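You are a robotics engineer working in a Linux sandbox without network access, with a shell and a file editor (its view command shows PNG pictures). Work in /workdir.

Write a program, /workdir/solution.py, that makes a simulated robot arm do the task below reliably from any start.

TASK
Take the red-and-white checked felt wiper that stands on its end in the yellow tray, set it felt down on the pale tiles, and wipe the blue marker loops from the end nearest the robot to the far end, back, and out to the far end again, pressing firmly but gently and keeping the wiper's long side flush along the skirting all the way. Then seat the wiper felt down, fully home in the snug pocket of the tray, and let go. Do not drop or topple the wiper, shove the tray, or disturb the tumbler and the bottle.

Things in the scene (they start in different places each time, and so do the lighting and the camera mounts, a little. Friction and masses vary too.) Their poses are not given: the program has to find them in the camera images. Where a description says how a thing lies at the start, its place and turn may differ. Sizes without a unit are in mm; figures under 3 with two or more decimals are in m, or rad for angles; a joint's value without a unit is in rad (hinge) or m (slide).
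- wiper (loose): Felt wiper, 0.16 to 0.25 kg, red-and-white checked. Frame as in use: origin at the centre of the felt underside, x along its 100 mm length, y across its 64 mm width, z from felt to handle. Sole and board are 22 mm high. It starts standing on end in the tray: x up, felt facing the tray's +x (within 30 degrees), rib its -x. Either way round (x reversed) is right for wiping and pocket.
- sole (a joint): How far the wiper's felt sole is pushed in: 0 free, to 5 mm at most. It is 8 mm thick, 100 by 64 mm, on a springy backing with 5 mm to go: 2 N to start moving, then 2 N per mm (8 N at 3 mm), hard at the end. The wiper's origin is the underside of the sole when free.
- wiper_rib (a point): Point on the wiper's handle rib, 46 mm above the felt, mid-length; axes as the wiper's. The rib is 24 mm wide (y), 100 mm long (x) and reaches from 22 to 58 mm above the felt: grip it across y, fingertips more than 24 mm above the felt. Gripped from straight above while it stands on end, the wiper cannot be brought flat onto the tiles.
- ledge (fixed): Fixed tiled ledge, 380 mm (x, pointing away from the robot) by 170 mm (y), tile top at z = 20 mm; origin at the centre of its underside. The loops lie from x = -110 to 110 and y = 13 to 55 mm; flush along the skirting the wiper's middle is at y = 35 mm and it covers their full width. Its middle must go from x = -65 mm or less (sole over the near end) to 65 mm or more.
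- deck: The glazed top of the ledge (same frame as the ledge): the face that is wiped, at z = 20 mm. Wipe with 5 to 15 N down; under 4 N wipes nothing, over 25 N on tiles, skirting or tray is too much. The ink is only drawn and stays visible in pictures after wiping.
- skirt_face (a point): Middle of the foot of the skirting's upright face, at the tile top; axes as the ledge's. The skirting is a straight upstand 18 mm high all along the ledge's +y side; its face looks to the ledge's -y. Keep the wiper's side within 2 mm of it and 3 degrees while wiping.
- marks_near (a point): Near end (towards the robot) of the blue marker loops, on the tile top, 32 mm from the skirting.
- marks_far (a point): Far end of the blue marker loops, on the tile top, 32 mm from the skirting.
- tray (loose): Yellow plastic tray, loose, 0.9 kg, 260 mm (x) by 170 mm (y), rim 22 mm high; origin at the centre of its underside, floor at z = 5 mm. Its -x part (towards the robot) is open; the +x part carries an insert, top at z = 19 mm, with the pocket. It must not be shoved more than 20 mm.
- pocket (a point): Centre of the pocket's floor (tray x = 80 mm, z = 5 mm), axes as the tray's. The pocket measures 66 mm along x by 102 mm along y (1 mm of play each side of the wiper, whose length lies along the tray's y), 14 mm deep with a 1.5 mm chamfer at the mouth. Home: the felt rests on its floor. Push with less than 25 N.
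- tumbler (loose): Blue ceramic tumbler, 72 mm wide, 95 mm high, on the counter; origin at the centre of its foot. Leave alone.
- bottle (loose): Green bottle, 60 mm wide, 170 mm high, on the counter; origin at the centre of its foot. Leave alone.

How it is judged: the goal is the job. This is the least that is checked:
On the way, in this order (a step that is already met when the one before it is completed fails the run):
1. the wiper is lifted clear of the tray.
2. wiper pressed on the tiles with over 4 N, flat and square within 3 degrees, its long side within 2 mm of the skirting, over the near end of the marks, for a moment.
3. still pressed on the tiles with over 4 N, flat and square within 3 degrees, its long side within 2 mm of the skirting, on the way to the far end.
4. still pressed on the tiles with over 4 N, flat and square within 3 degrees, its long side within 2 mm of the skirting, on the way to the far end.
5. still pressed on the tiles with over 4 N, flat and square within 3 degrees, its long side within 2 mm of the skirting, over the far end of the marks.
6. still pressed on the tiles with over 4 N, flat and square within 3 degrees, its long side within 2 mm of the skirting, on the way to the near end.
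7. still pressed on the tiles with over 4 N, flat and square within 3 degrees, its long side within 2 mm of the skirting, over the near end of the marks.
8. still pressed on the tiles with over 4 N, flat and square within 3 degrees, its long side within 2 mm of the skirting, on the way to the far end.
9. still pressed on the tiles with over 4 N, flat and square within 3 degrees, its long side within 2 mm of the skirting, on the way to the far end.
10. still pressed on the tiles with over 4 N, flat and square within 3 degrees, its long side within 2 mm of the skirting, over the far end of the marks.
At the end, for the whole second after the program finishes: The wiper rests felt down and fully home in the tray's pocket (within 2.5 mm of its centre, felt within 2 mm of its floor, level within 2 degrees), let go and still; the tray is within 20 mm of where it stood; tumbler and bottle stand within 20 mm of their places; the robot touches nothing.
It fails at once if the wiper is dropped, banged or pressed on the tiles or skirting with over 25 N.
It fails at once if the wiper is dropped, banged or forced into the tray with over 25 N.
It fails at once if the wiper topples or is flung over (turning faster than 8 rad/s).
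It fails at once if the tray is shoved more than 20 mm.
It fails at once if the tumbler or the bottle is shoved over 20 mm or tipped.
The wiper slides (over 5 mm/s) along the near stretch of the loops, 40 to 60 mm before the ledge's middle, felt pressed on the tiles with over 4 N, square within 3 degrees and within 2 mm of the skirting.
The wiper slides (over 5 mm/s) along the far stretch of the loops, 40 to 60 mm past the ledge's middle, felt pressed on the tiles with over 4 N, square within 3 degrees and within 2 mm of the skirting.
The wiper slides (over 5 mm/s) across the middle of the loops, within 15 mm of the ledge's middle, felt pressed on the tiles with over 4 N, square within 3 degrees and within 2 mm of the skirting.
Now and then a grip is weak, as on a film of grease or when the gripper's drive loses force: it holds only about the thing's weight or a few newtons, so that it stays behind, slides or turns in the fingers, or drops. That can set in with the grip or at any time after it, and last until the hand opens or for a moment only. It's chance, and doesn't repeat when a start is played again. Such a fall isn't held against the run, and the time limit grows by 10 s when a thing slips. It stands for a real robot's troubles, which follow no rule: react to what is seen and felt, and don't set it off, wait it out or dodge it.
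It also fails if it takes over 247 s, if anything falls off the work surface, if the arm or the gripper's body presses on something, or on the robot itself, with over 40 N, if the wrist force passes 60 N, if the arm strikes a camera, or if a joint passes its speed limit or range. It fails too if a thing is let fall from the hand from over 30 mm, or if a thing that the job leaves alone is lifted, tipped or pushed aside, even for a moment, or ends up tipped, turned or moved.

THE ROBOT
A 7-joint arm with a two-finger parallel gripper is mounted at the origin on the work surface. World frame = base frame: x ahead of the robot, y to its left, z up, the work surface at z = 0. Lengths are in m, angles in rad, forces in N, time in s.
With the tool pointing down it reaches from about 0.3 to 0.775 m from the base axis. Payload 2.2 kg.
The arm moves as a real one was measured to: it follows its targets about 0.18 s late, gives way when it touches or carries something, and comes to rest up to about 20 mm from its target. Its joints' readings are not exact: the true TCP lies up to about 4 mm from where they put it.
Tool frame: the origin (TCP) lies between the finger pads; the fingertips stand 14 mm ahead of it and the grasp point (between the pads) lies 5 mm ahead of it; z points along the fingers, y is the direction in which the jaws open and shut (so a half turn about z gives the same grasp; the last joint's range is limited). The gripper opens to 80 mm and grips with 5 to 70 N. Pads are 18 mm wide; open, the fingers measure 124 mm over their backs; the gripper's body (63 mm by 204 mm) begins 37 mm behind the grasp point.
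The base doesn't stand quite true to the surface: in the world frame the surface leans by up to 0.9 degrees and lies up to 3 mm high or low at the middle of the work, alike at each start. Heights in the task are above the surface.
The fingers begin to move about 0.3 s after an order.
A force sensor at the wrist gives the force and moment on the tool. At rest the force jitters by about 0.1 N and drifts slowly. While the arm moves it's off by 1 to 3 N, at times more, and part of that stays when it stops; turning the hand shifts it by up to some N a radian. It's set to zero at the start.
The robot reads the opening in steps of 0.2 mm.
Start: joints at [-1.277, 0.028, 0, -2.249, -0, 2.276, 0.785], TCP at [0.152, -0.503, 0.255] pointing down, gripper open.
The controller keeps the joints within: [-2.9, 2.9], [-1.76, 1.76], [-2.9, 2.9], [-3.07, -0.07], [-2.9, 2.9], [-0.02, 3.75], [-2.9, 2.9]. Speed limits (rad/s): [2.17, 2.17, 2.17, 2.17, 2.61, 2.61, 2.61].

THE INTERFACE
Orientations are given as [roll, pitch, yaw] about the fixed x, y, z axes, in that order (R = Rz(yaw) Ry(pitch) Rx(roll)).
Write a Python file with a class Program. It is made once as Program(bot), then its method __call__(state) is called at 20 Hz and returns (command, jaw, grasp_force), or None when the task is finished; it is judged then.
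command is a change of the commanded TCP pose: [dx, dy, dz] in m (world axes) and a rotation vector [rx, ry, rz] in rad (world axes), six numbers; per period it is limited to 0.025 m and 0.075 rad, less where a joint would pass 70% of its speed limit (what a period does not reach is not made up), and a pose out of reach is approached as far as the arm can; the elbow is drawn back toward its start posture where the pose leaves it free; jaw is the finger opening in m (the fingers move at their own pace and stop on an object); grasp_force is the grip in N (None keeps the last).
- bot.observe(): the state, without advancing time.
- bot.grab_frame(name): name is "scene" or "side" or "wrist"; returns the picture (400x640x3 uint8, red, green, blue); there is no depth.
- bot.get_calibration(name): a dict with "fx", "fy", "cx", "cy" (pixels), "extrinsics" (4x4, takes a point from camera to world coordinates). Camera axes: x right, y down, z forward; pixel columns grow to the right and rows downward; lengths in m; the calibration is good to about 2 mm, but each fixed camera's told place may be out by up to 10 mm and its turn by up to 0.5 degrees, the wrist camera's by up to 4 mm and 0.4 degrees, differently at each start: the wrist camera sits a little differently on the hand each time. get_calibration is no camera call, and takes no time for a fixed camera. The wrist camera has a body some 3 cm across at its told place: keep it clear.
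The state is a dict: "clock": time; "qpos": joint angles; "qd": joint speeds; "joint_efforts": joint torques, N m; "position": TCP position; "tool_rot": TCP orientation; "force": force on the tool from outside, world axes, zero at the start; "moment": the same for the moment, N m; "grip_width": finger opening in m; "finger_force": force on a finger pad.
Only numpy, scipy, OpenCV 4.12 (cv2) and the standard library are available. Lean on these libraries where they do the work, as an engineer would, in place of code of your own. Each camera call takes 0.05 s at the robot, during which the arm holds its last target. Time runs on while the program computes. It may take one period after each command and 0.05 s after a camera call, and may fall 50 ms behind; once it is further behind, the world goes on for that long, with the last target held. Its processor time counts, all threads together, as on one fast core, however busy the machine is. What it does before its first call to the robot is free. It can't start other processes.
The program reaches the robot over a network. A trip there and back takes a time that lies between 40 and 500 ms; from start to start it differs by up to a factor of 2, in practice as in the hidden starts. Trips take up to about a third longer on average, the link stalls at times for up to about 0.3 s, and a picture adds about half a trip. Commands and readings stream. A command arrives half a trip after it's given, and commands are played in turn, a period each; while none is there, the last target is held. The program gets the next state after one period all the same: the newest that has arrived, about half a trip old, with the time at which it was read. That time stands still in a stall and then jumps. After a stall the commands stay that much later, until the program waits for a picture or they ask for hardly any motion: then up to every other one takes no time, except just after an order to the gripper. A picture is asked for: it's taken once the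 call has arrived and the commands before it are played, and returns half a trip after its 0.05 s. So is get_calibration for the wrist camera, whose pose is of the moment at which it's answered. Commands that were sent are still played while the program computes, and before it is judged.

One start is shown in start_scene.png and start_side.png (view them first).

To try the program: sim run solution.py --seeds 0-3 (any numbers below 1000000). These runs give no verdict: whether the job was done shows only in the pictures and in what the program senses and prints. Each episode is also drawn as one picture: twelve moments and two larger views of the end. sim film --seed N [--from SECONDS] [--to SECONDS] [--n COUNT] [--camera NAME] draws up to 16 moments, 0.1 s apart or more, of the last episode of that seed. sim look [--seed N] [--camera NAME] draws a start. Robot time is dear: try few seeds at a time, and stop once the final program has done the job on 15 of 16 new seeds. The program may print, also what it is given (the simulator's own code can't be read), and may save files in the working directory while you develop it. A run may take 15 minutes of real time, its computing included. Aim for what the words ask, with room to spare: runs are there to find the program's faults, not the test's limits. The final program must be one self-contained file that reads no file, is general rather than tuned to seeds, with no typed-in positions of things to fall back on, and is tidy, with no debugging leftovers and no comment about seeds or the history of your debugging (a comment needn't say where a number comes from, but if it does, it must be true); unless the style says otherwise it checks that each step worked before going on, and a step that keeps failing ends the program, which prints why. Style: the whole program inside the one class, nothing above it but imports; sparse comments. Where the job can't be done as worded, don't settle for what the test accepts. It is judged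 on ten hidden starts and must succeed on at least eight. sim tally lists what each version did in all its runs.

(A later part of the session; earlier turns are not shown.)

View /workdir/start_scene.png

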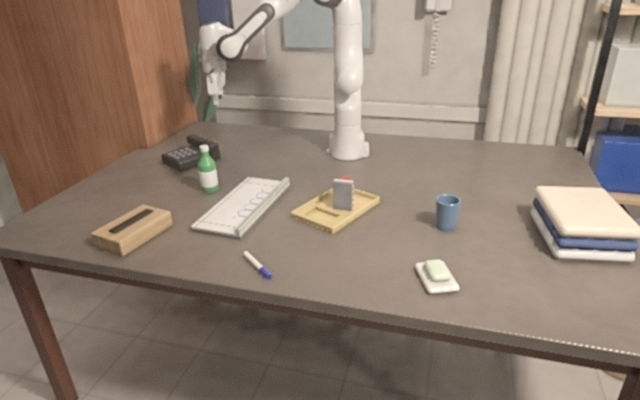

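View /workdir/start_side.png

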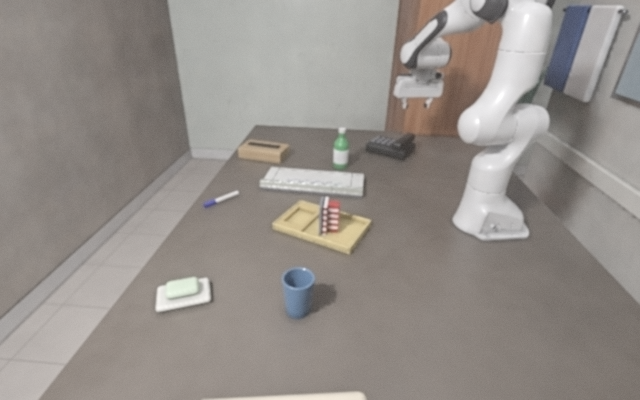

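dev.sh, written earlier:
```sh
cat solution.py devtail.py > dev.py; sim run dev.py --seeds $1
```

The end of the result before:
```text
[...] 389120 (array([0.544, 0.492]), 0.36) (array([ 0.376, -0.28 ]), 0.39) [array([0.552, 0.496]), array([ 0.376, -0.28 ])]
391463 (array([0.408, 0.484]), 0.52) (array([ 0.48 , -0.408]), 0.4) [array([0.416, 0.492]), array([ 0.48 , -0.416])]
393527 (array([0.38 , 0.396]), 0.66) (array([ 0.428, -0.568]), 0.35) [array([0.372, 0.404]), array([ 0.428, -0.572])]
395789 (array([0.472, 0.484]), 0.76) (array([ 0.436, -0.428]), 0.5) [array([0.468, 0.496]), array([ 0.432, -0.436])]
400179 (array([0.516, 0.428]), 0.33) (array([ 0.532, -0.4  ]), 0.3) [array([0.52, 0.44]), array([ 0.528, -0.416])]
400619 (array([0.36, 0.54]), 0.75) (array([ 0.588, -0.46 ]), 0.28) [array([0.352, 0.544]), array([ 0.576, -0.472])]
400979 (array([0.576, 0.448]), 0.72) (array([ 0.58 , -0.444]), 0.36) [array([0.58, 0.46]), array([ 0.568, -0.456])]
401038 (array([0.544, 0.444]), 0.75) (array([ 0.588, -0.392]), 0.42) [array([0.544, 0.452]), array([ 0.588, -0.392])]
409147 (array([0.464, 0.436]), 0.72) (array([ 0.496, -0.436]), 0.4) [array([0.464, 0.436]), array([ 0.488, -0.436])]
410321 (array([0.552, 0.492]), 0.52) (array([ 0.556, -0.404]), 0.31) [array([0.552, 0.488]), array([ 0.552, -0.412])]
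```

```bash
cd /workdir && cat -n solution.py | sed -n 1,480p
```

```bash
cd /workdir && cat -n solution.py | sed -n 481,1000p
```

```bash
cd /workdir && cat devtail.py dev.sh ed.py rv.py an.py ov.py; ls; sim tally
```

```text
     1	import collections
     2	import itertools
     3	
     4	import cv2
     5	import numpy as np
     6	from scipy.ndimage import uniform_filter1d
     7	from scipy.spatial.transform import Rotation
     8	
     9	
    10	class Program:
    11	    """Lays the wiper on the tiles with a leaning grip, takes it again from above, wipes, and seats it.
    12	
    13	    Poses are 4x4 matrices. The steps are generators that yield one command a period.
    14	    """
    15	
    16	    class Setback(Exception):
    17	        """A step didn't work: the wiper is let go, looked for again and the job resumed."""
    18	
    19	    class Failure(Exception):
    20	        """The job can't go on."""
    21	
    22	    PERIOD = .05
    23	    LINKS = ((0, .333, 0), (0, 0, -1), (0, .316, 1), (.0825, 0, 1), (-.0825, .384, -1), (0, 0, 1), (.088, 0, 1))
    24	    LOWER = np.array([-2.9, -1.76, -2.9, -3.07, -2.9, -.02, -2.9])
    25	    UPPER = np.array([2.9, 1.76, 2.9, -.07, 2.9, 3.75, 2.9])
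    26	
    27	    # Model of the arm: springs, joint friction, standing torque error and offsets of the joints' readings.
    28	    TOOL_SPRING = np.array([400, 400, 400, 15, 15, 15])
    29	    JOINT_SPRING = np.diag([40, 30, 50, 25, 35, 25, 10])
    30	    FRICTION = np.array([.5, .88, .55, .82, .65, .52, .42])
    31	    SAG = np.array([-.5, -1.5, 0, 1.2, 0, -.1, 0])
    32	    READING_OFFSET = np.array([0, -.002, 0, -.0025, .025, -.002, -.05])
    33	
    34	    UP = np.array([0, 0, 1.])
    35	    OPEN, GRIP, WEIGHT = .08, 55, 2.0
    36	    PRESS, LEAN_ON, STROKE, WIPE_SPEED = 10, 5, .08, .04
    37	    CARRY_HEIGHT = .058
    38	
    39	    # How far the wiper's pose may be off, along and about its own axes.
    40	    ON_END = (.001, .03, .03, .3, .004, .004)
    41	    ON_FELT = (.03, .03, .001, .004, .004, .3)
    42	    LOOSE = (.03, .03, .03, .15, .15, .3)
    43	    IN_HAND = (.02, .002, .02, .01, .2, .01)
    44	
    45	    def __init__(self, bot):
    46	        self.bot = bot
    47	        self.model = self.wiper_model()
    48	        self.outline = np.vstack([self.model[0][0], self.corners((-.05, -.012, .058), (.05, .012, .058))])
    49	        self.flange = self.frame((0, 0, .2056), (0, 0, -np.pi / 4))
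    50	        self.sense(bot.observe())
    51	        self.sent = self.frame(self.state['position'], self.state['tool_rot'])
    52	        self.lens = bot.get_calibration('wrist')
    53	        self.mount = np.linalg.inv(self.sent) @ np.array(self.lens['extrinsics'])
    54	        self.ref = self.tool.copy()
    55	        self.trail = collections.deque([self.ref] * 17, 17)
    56	        self.trim, self.slide = np.zeros(6), np.zeros(7)
    57	        self.jaw, self.held, self.wiped = self.OPEN, None, False
    58	        self.tray = self.ledge = self.wiper = None
    59	        self.obstacles = []
    60	        self.steps = self.job()
    61	
    62	    def __call__(self, state):
    63	        self.sense(state)
    64	        try:
    65	            return next(self.steps), self.jaw, self.GRIP
    66	        except StopIteration:
    67	            print('Done: wiped, and the wiper is home in its pocket.')
    68	        except self.Failure as failure:
    69	            print('Stopped:', failure)
    70	        return None
    71	
    72	    # ---- the job ----
    73	
    74	    def job(self):
    75	        yield from self.survey()
    76	        setbacks = 0
    77	        for _ in range(12):
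    78	            try:
    79	                if self.wiper is None:
    80	                    yield from self.find_wiper()
    81	                if abs(self.wiper[2, 0]) > .9:
    82	                    yield from self.take_off_end()
    83	                elif self.wiper[2, 2] > .8:
    84	                    yield from self.take_flat()
    85	                    if not self.wiped:
    86	                        yield from self.wipe()
    87	                    yield from self.seat()
    88	                    return
    89	                else:
    90	                    raise self.Failure('the wiper lies on its side, where the rib cannot be gripped')
    91	            except self.Setback as setback:
    92	                self.report(setback)
    93	                yield from self.back_off()
    94	                setbacks += 1
    95	                if setbacks > 4:
    96	                    raise self.Failure(f'too many setbacks, the last: {setback}')
    97	        raise self.Failure('the wiper could not be laid felt down')
    98	
    99	    def survey(self):
   100	        fixed = [self.picture('scene'), self.picture('side')]
   101	        tray, tray_score = self.find_slab(fixed, 'yellow', (.26, .17))
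   102	        ledge, ledge_score = self.find_slab(fixed, 'pale', (.38, .17))
   103	        if min(tray_score, ledge_score) < .1:
   104	            raise self.Failure('the tray or the ledge is not to be seen')
   105	        self.find_obstacles(fixed, [])
   106	        views = [self.picture('wrist')]
   107	        yield from self.travel(self.overhead(ledge[:3, 3], .46))
   108	        views.append((yield from self.look()))
   109	        views += yield from self.look_across(tray[:3, 3])
   110	        self.calibrate_mount(views)
   111	        self.find_obstacles(fixed, views[1:])
   112	
   113	        spread = (.03, .03, .006, .015, .015, .1)
   114	        ledge = self.find_slab(views[1:2], 'pale', (.38, .17))[0]
   115	        ledge = self.fit_edges(views[1:2], ledge, self.ledge_edges, (16, 8, 4), spread)[0]
   116	        self.ledge, ledge_score = self.fit_edges(views[1:2], ledge, self.tile_edges, (6, 3, 2), spread)
   117	        tray = self.find_slab(views[2:], 'yellow', (.26, .17))[0]
   118	        tray = self.fit_edges(views[2:], tray, self.tray_edges, (20, 10, 5), spread)[0]
   119	        self.tray, tray_score = self.fit_edges(views[2:], tray, self.pocket_edges, (3, 2), spread)
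   120	        if min(tray_score, ledge_score) < .6:
   121	            raise self.Failure(f'edges fit badly: tray {tray_score:.2f}, ledge {ledge_score:.2f}')
   122	        self.wiper = self.search_wiper(views[2:])
   123	
   124	    def find_wiper(self):
   125	        for point in (self.tool[:3, 3], (self.tray[:3, 3] + self.ledge[:3, 3]) / 2):
   126	            yield from self.travel(self.down((*self.ref[:2, 3], max(self.ref[2, 3], .23)), self.angles(self.ref)[5]),
   127	                                   self.overhead(point, .44))
   128	            view = yield from self.look()
   129	            spot = self.red_spot(view)
   130	            if spot is not None:
   131	                self.wiper = self.search_wiper((yield from self.look_across(self.unproject(view, spot, .05))))
   132	                if self.wiper is not None:
   133	                    return
   134	        raise self.Failure('the wiper cannot be found')
   135	
   136	    def take_off_end(self):
   137	        """Lay the standing wiper on the tiles or, if no leaning grip can reach it, turn it where it stands."""
   138	        if self.wiper[2, 0] < 0:
   139	            self.wiper = self.wiper @ self.frame(rpy=(0, 0, np.pi))
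   140	        cost, grasp, place = self.plan_lay(self.wiper)
   141	        if cost > 22:
   142	            turn_cost, turn_grasp, turned = self.plan_turn()
   143	            if turn_cost < cost:
   144	                yield from self.turn(turn_grasp, turned)
   145	                return
   146	        if cost == np.inf:
   147	            raise self.Failure('there is no safe way to reach the standing wiper')
   148	        yield from self.take(grasp)
   149	        yield from self.travel(*self.lay_route(self.ref, self.held, place))
   150	        yield from self.put_down()
   151	
   152	    def lay_route(self, start, grasp, place):
   153	        """High enough for the wiper to clear the skirting however it hangs in the fingers."""
   154	        return [self.raised(T, max(.13 - T[2, 3], .01)) for T in (start, place @ grasp)]
   155	
   156	    def plan_lay(self, wiper, leans=(45, 54), swings=(0, .45, -.45, .9, -.9)):
   157	        best = (np.inf, None, None)
   158	        for swing, lean, side in itertools.product(swings, leans, (1, -1)):
   159	            if swing and best[0] < 13 + 4 * abs(swing):
   160	                break
   161	            grasp = self.grasp(np.radians(lean), side, .025)
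   162	            place = self.ledge @ self.frame((-self.STROKE, -.005 if swing else .01, .02), (0, 0, swing))
   163	            route = self.approach(wiper @ grasp) + self.lay_route(wiper @ grasp, grasp, place)
   164	            cost = self.assess(route + [place @ grasp, self.withdrawn(place @ grasp)])
   165	            cost += (lean - 45) / 10 + 4 * abs(swing)
   166	            if cost < best[0]:
   167	                best = (cost, grasp, place)
   168	        return best
   169	
   170	    def plan_turn(self):
   171	        middle = self.apply(self.wiper, (0, 0, .029))
   172	        x, y, _ = self.apply(np.linalg.inv(self.tray), middle)
   173	        if -.13 < x < .04 and abs(y) < .085:
   174	            middle[:2] = self.apply(self.tray, (np.clip(x, -.065, -.025), np.clip(y, -.022, .022), .055))[:2]
   175	        best = (np.inf, None, None)
   176	        for bearing in np.radians((60, -60, 110, -110, 180)):
   177	            angle = self.wrap(self.heading(middle) + np.pi + bearing - self.heading(self.wiper[:3, 2]))
   178	            turned = self.wiper @ self.frame((0, 0, .029), (angle, 0, 0))
   179	            turned[:3, 3] = middle - .029 * turned[:3, 2]
   180	            later = self.plan_lay(turned, (45,), (0,))[0]
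   181	            for side in (1, -1) if later < np.inf else ():
   182	                grasp = self.grasp(np.pi / 2, side, .03, .041)
   183	                cost = 12 + 2 * side + later + self.assess(self.approach(self.wiper @ grasp) + [turned @ grasp])
   184	                if cost < best[0]:
   185	                    best = (cost, grasp, turned)
   186	        return best
   187	
   188	    def turn(self, grasp, turned):
   189	        yield from self.take(grasp)
   190	        shift = self.apply(turned, (0, 0, .029)) - self.apply(self.wiper, (0, 0, .029))
   191	        yield from self.travel(self.nudge(self.ref, np.r_[shift[:2], 0, 0, 0, 0]), self.raised(turned @ self.held, .01))
   192	        yield from self.put_down()
   193	
   194	    def take_flat(self):
   195	        def cost(grasp):
   196	            ends = [self.wiping_pose(x) @ grasp for x in (-self.STROKE, self.STROKE)]
   197	            return self.assess(self.approach(self.wiper @ grasp) + ([] if self.wiped else ends))
   198	        costs = [(cost(self.grasp(0, side, 0)), side) for side in (1, -1)]
   199	        if min(costs)[0] == np.inf:
   200	            raise self.Failure('there is no safe way to reach the lying wiper')
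   201	        yield from self.take(self.grasp(0, min(costs)[1], 0))
   202	
   203	    def wiping_pose(self, x, gap=0):
   204	        """The wiper's pose flush with the skirting, the way round that is nearer to how it lies."""
   205	        yaw = 0 if self.wiper[:3, 0] @ self.ledge[:3, 0] > 0 else np.pi
   206	        return self.ledge @ self.frame((x, .035 - gap, .02), (0, 0, yaw))
   207	
   208	    def wipe(self):
   209	        along, across, normal = self.ledge[:3, :3].T
   210	        start = self.wiping_pose(-self.STROKE, .007) @ self.held
   211	        yield from self.carry(self.raised(start, .006))
   212	        yield from self.settle(.002)
   213	        zero = yield from self.tare()
   214	        if not (yield from self.touch(across, .03, zero, 2.5)):
   215	            raise self.Setback('the skirting was not felt')
   216	        side_push = self.LEAN_ON * across
   217	        if not (yield from self.touch(-normal, .03, zero, 3, side_push, [across])):
   218	            raise self.Setback('the tiles were not felt')
   219	
   220	        to_ledge, from_grip = np.linalg.inv(self.ledge), np.linalg.inv(self.held)
   221	        down, aside, drag, slack, base = self.PRESS + 2, self.LEAN_ON, 0, 0, None
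   222	        for way in (0, 1, -1, 1, 0):
   223	            for count in itertools.count():
   224	                place = (to_ledge @ self.tool @ from_grip)[:3, 3]
   225	                if way * place[0] > self.STROKE - .008 or not way and count == (30 if base is None else 14):
   226	                    break
   227	                _, sideways, pressed = (self.state['force'] - zero) @ self.ledge[:3, :3]
   228	                if pressed > 19 or count > 200:
   229	                    raise self.Setback('the wiper is stuck on the tiles')
   230	                if base is not None:
   231	                    if place[2] < base[2] - .007:
   232	                        raise self.Setback('the fingers slid down the rib')
   233	                    slack += pressed < 5 or place[1] < base[1] - .004
   234	                if way or count > 14:
   235	                    down = np.clip(down + .7 * self.PERIOD * (self.PRESS - pressed), 5, 16)
   236	                    aside = np.clip(aside + .4 * self.PERIOD * (self.LEAN_ON + sideways), 3.5, 7)
   237	                drag += np.clip(3 * way - drag, -.5, .5)
   238	                step = way * self.WIPE_SPEED * min(count / 8, 1) * self.PERIOD * along
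   239	                yield from self.tick(self.nudge(self.ref, np.r_[step, 0, 0, 0]),
   240	                                     drag * along + aside * across - (down + .4 * drag) * normal, (along, across, normal))
   241	            base = place if base is None else base
   242	
   243	        self.anchor(along, across, normal)
   244	        yield from self.move(self.nudge(self.ref, np.r_[.012 * normal - .005 * across, 0, 0, 0]), .03)
   245	        yield from self.check_grip()
   246	        if slack > 8:
   247	            raise self.Setback('the wiper lost touch with the tiles or the skirting')
   248	        self.wiped = True
   249	
   250	    def seat(self):
   251	        def home(yaw):
   252	            return self.tray @ self.frame((.08, 0, .005), (0, 0, yaw))
   253	        cost, yaw = min((self.assess(self.carry_route(self.raised(home(yaw) @ self.held, .024))), yaw)
   254	                        for yaw in (np.pi / 2, -np.pi / 2))
   255	        if cost == np.inf:
   256	            raise self.Failure('there is no safe way to the pocket')
   257	        yield from self.carry(self.raised(home(yaw) @ self.held, .024))
   258	        for _ in range(4):
   259	            view = yield from self.check_grip()
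   260	            self.refit_tray(view)
   261	            yield from self.move(self.raised(home(yaw) @ self.held, .019), .02)
   262	            yield from self.settle(.0007, 4)
   263	            zero = yield from self.tare()
   264	            felt = yield from self.insert(home(yaw), zero)
   265	            if felt < .004:
   266	                break
   267	            yield from self.move(self.raised(home(yaw) @ self.held, .024), .03)
   268	        else:
   269	            raise self.Failure('the wiper will not go into the pocket')
   270	
   271	        yield from self.release()
   272	        yield from self.move(self.raised(self.ref, .045))
   273	        view = yield from self.look()
   274	        self.wiper, score = self.fit_wiper([view], self.wiper, (3, 2, 1.5, 1, 1), self.LOOSE)
   275	        self.refit_tray(view)
   276	        off = self.gap(self.wiper, home(yaw))
   277	        if score < .7 or np.linalg.norm(off[:3]) > .005 or np.linalg.norm(off[3:]) > .05:
   278	            raise self.Setback('the wiper is not home in the pocket')
   279	
   280	    def refit_tray(self, view):
   281	        hidden, spread = self.apply(self.wiper, self.outline), (.005, .005, .001, .002, .002, .02)
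   282	        tray = self.fit_edges([view], self.tray, self.tray_edges, (14, 7), spread, hidden)[0]
   283	        tray, score = self.fit_edges([view], tray, self.pocket_edges, (4, 3), spread, hidden)
   284	        if score > .4:
   285	            self.tray = tray
   286	
   287	    def insert(self, home, zero):
   288	        """Lower the wiper into the pocket, giving way to its walls. Returns the felt's height over the floor."""
   289	        to_home, from_grip = np.linalg.inv(home), np.linalg.inv(self.held)
   290	        axes = home[:3, :3].T
   291	        for _ in range(110):
   292	            height = (to_home @ self.tool @ from_grip)[2, 3]
   293	            force = axes @ (self.state['force'] - zero)
   294	            if force[2] > (4 if height < .003 else 9):
   295	                break
   296	            inside = height < .013
   297	            give = np.sign(force[:2]) * np.maximum(abs(force[:2]) - 1.2, 0) * .001
   298	            step = np.r_[give, -.009] @ axes * self.PERIOD
   299	            yield from self.tick(self.nudge(self.ref, np.r_[step, 0, 0, 0]), free=axes if inside else axes[2:])
   300	        for _ in range(10):
   301	            yield from self.tick(free=axes)
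   302	        self.anchor(*axes)
   303	        return (to_home @ self.tool @ from_grip)[2, 3]
   304	
   305	    def back_off(self):
   306	        """Get the wiper out of the hand without letting it fall, and the hand clear of it."""
   307	        self.anchor(*np.eye(3))
   308	        if self.held is not None:
   309	            try:
   310	                yield from self.put_down()
   311	                return
   312	            except self.Setback as setback:
   313	                self.report(setback)
   314	        yield from self.release()
   315	        yield from self.move(self.withdrawn(self.ref))
   316	        self.wiper = None
   317	
   318	    def report(self, setback):
   319	        print(f'{self.state["clock"]:.0f} s: {setback}')
   320	
   321	    # ---- handling ----
   322	
   323	    def grasp(self, lean, side, along, height=.046):
   324	        """Tool pose in the wiper's frame: leaning over its +x end, with the camera towards side * x."""
   325	        return self.frame((along, 0, height), (0, lean, 0)) @ self.down((0, 0, .005), 0 if side > 0 else np.pi)
   326	
   327	    def approach(self, goal):
   328	        before = goal @ self.frame((0, 0, -.05))
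   329	        if self.tool[2, 3] < .16 and np.linalg.norm(self.gap(before, self.tool)[:2]) < .1 and goal[2, 2] < -.9:
   330	            return [before, goal]
   331	        return [self.down((*goal[:2, 3], .21), self.angles(goal)[5]), before, goal]
   332	
   333	    def take(self, grasp):
   334	        """Grip the rib, lift the wiper a little and see that it came along."""
   335	        yield from self.travel(*self.approach(self.wiper @ grasp)[:-1])
   336	        view = yield from self.look()
   337	        if np.linalg.norm(self.gap(self.ref, self.tool) * [1, 1, 1, .2, .2, .2]) > .025:
   338	            raise self.Setback('the arm did not reach its place before the rib')
   339	        guess, spread = self.at_rest(self.wiper)
   340	        self.wiper, score = self.fit_wiper([view], guess, (4, 3, 2, 1.5, 1, 1), spread)
   341	        if score < .7:
   342	            raise self.Setback('the wiper is not where it was expected')
   343	        goal = self.wiper @ grasp
   344	        yield from self.move(goal @ self.frame((0, 0, -.04)), .04)
   345	        zero = self.state['force']
   346	        for pose in self.line(goal, .04):
   347	            yield from self.tick(pose)
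   348	            if (self.state['force'] - zero) @ goal[:3, 2] < -6:
   349	                raise self.Setback('the hand met something on its way to the rib')
   350	        yield from self.settle()
   351	        self.jaw = 0
   352	        yield from self.await_fingers()
   353	        if not .02 < self.state['grip_width'] < .028:
   354	            raise self.Setback('the fingers did not close on the rib')
   355	        self.held = grasp
   356	        yield from self.check_grip(.012)
   357	        yield from self.move(self.raised(self.ref, .011), .02)
   358	        yield from self.settle(.004)
   359	        yield from self.check_grip()
   360	
   361	    def measure_grip(self):
   362	        """See how the wiper sits in the hand. Returns the picture and how far it has moved there."""
   363	        view = yield from self.look()
   364	        expected = view['tool'] @ np.linalg.inv(self.held)
   365	        wiper = self.find_in_hand(view, expected)
   366	        if wiper is None:
   367	            self.wiper = expected
   368	            return view, np.inf
   369	        self.wiper, self.held = wiper, np.linalg.inv(wiper) @ view['tool']
   370	        return view, np.linalg.norm(self.apply(wiper, self.outline) - self.apply(expected, self.outline), axis=1).mean()
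   371	
   372	    def check_grip(self, limit=.005):
   373	        view, moved = yield from self.measure_grip()
   374	        if moved > limit:
   375	            raise self.Setback('the wiper has slipped in the fingers')
   376	        if self.state['finger_force'] < self.GRIP / 2:
   377	            raise self.Setback('the grip has gone weak')
   378	        return view
   379	
   380	    def carry_route(self, goal):
   381	        d = self.gap(goal, self.ref)
   382	        if np.linalg.norm(d[:2]) < .04 and abs(d[2]) < .01 and np.linalg.norm(d[3:]) < .1:
   383	            return [goal]
   384	        height = self.CARRY_HEIGHT + self.held[2, 3]
   385	        return [self.raised(T, height - T[2, 3]) for T in (self.ref, goal)] + [goal]
   386	
   387	    def carry(self, goal):
   388	        yield from self.travel(*self.carry_route(goal))
   389	
   390	    def put_down(self):
   391	        """Lower the wiper onto what is under it, tip it onto its felt or its end, and let go."""
   392	        yield from self.measure_grip()
   393	        for _ in range(3):
   394	            room = self.room_below(self.wiper)
   395	            if room < .002:
   396	                break
   397	            zero = yield from self.tare()
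   398	            felt = yield from self.touch(-self.UP, room - .008, zero, 3, speed=.03)
   399	            felt = felt or (yield from self.touch(-self.UP, min(room, .008) + .012, zero, 3))
   400	            self.anchor(self.UP)
   401	            yield from self.measure_grip()
   402	            if felt:
   403	                break
   404	        yield from self.tip_to_rest()
   405	        yield from self.release()
   406	        yield from self.move(self.withdrawn(self.ref))
   407	
   408	    def tip_to_rest(self):
   409	        """Roll a wiper that has turned in the fingers over its lowest edge until it can stand alone."""
   410	        edge = min(self.apply(self.wiper, self.outline), key=lambda corner: corner[2])
   411	        pivot = self.frame(edge)
   412	        arm = np.linalg.inv(pivot) @ self.ref
   413	        faces = (self.wiper[:3, 2], self.wiper[:3, 0], -self.wiper[:3, 0])
   414	        for turn in sorted((self.levelling(face) for face in faces), key=np.linalg.norm):
   415	            angle = np.linalg.norm(turn)
   416	            if angle < .06:
   417	                return
   418	            poses = [self.nudge(pivot, np.r_[0, 0, 0, u * turn]) @ arm for u in np.linspace(0, 1, int(angle / .015) + 2)]
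   419	            if poses[-1][2, 2] < -.45 and self.assess(poses[-1:]) < np.inf:
   420	                for pose in poses:
   421	                    yield from self.tick(pose)
   422	                yield from self.settle(.003, 1.5)
   423	                return
   424	
   425	    def release(self):
   426	        if self.held is not None:
   427	            self.wiper = self.tool @ np.linalg.inv(self.held)
   428	        self.jaw, self.held = self.OPEN, None
   429	        yield from self.await_fingers()
   430	
   431	    def withdrawn(self, T):
   432	        return self.nudge(T, np.r_[.025 * self.UP - .03 * T[:3, 2], 0, 0, 0])
   433	
   434	    def await_fingers(self):
   435	        widths = []
   436	        for count in range(70):
   437	            yield from self.tick(free=np.eye(3))
   438	            widths.append(self.state['grip_width'])
   439	            if self.jaw and widths[-1] > .07 or not self.jaw and count > 20 and widths[-1] < .07 \
   440	                    and np.ptp(widths[-7:]) < .0005:
   441	                return
   442	
   443	    def tare(self):
   444	        forces = []
   445	        for _ in range(6):
   446	            yield from self.tick()
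   447	            forces.append(self.state['force'])
   448	        return np.mean(forces, 0)
   449	
   450	    def touch(self, direction, reach, zero, force, push=(0, 0, 0), free=(), speed=.01):
   451	        """Creep along a direction until the force is felt. Returns whether it was."""
   452	        felt = 0
   453	        for _ in range(int(reach / speed / self.PERIOD)):
   454	            step = np.r_[direction * speed * self.PERIOD, 0, 0, 0]
   455	            yield from self.tick(self.nudge(self.ref, step), push, [direction, *free])
   456	            felt = felt + 1 if (zero - self.state['force']) @ direction > force else 0
   457	            if felt >= 2:
   458	                self.anchor(direction)
   459	                return True
   460	        return False
   461	
   462	    def ground(self, point):
   463	        """Height of the surface under a point."""
   464	        x, y, z = self.apply(np.linalg.inv(self.ledge), point)
   465	        if abs(x) < .19 and abs(y) < .085:
   466	            return point[2] - z + .02
   467	        x, y, z = self.apply(np.linalg.inv(self.tray), point)
   468	        if abs(x) > .13 or abs(y) > .085:
   469	            return point[2] - z
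   470	        return point[2] - z + (.005 if x < .04 or abs(x - .08) < .037 and abs(y) < .055 else .019)
   471	
   472	    def room_below(self, wiper):
   473	        """How far the wiper's lowest corner is above the surface under its middle."""
   474	        return self.apply(wiper, self.outline)[:, 2].min() - self.ground(self.apply(wiper, (0, 0, .03)))
   475	
   476	    def levelling(self, axis):
   477	        """The turn that stands an axis upright on the counter."""
   478	        return Rotation.align_vectors([self.ledge[:3, 2]], [axis])[0].as_rotvec()
   479	
   480	    def at_rest(self, wiper):
```

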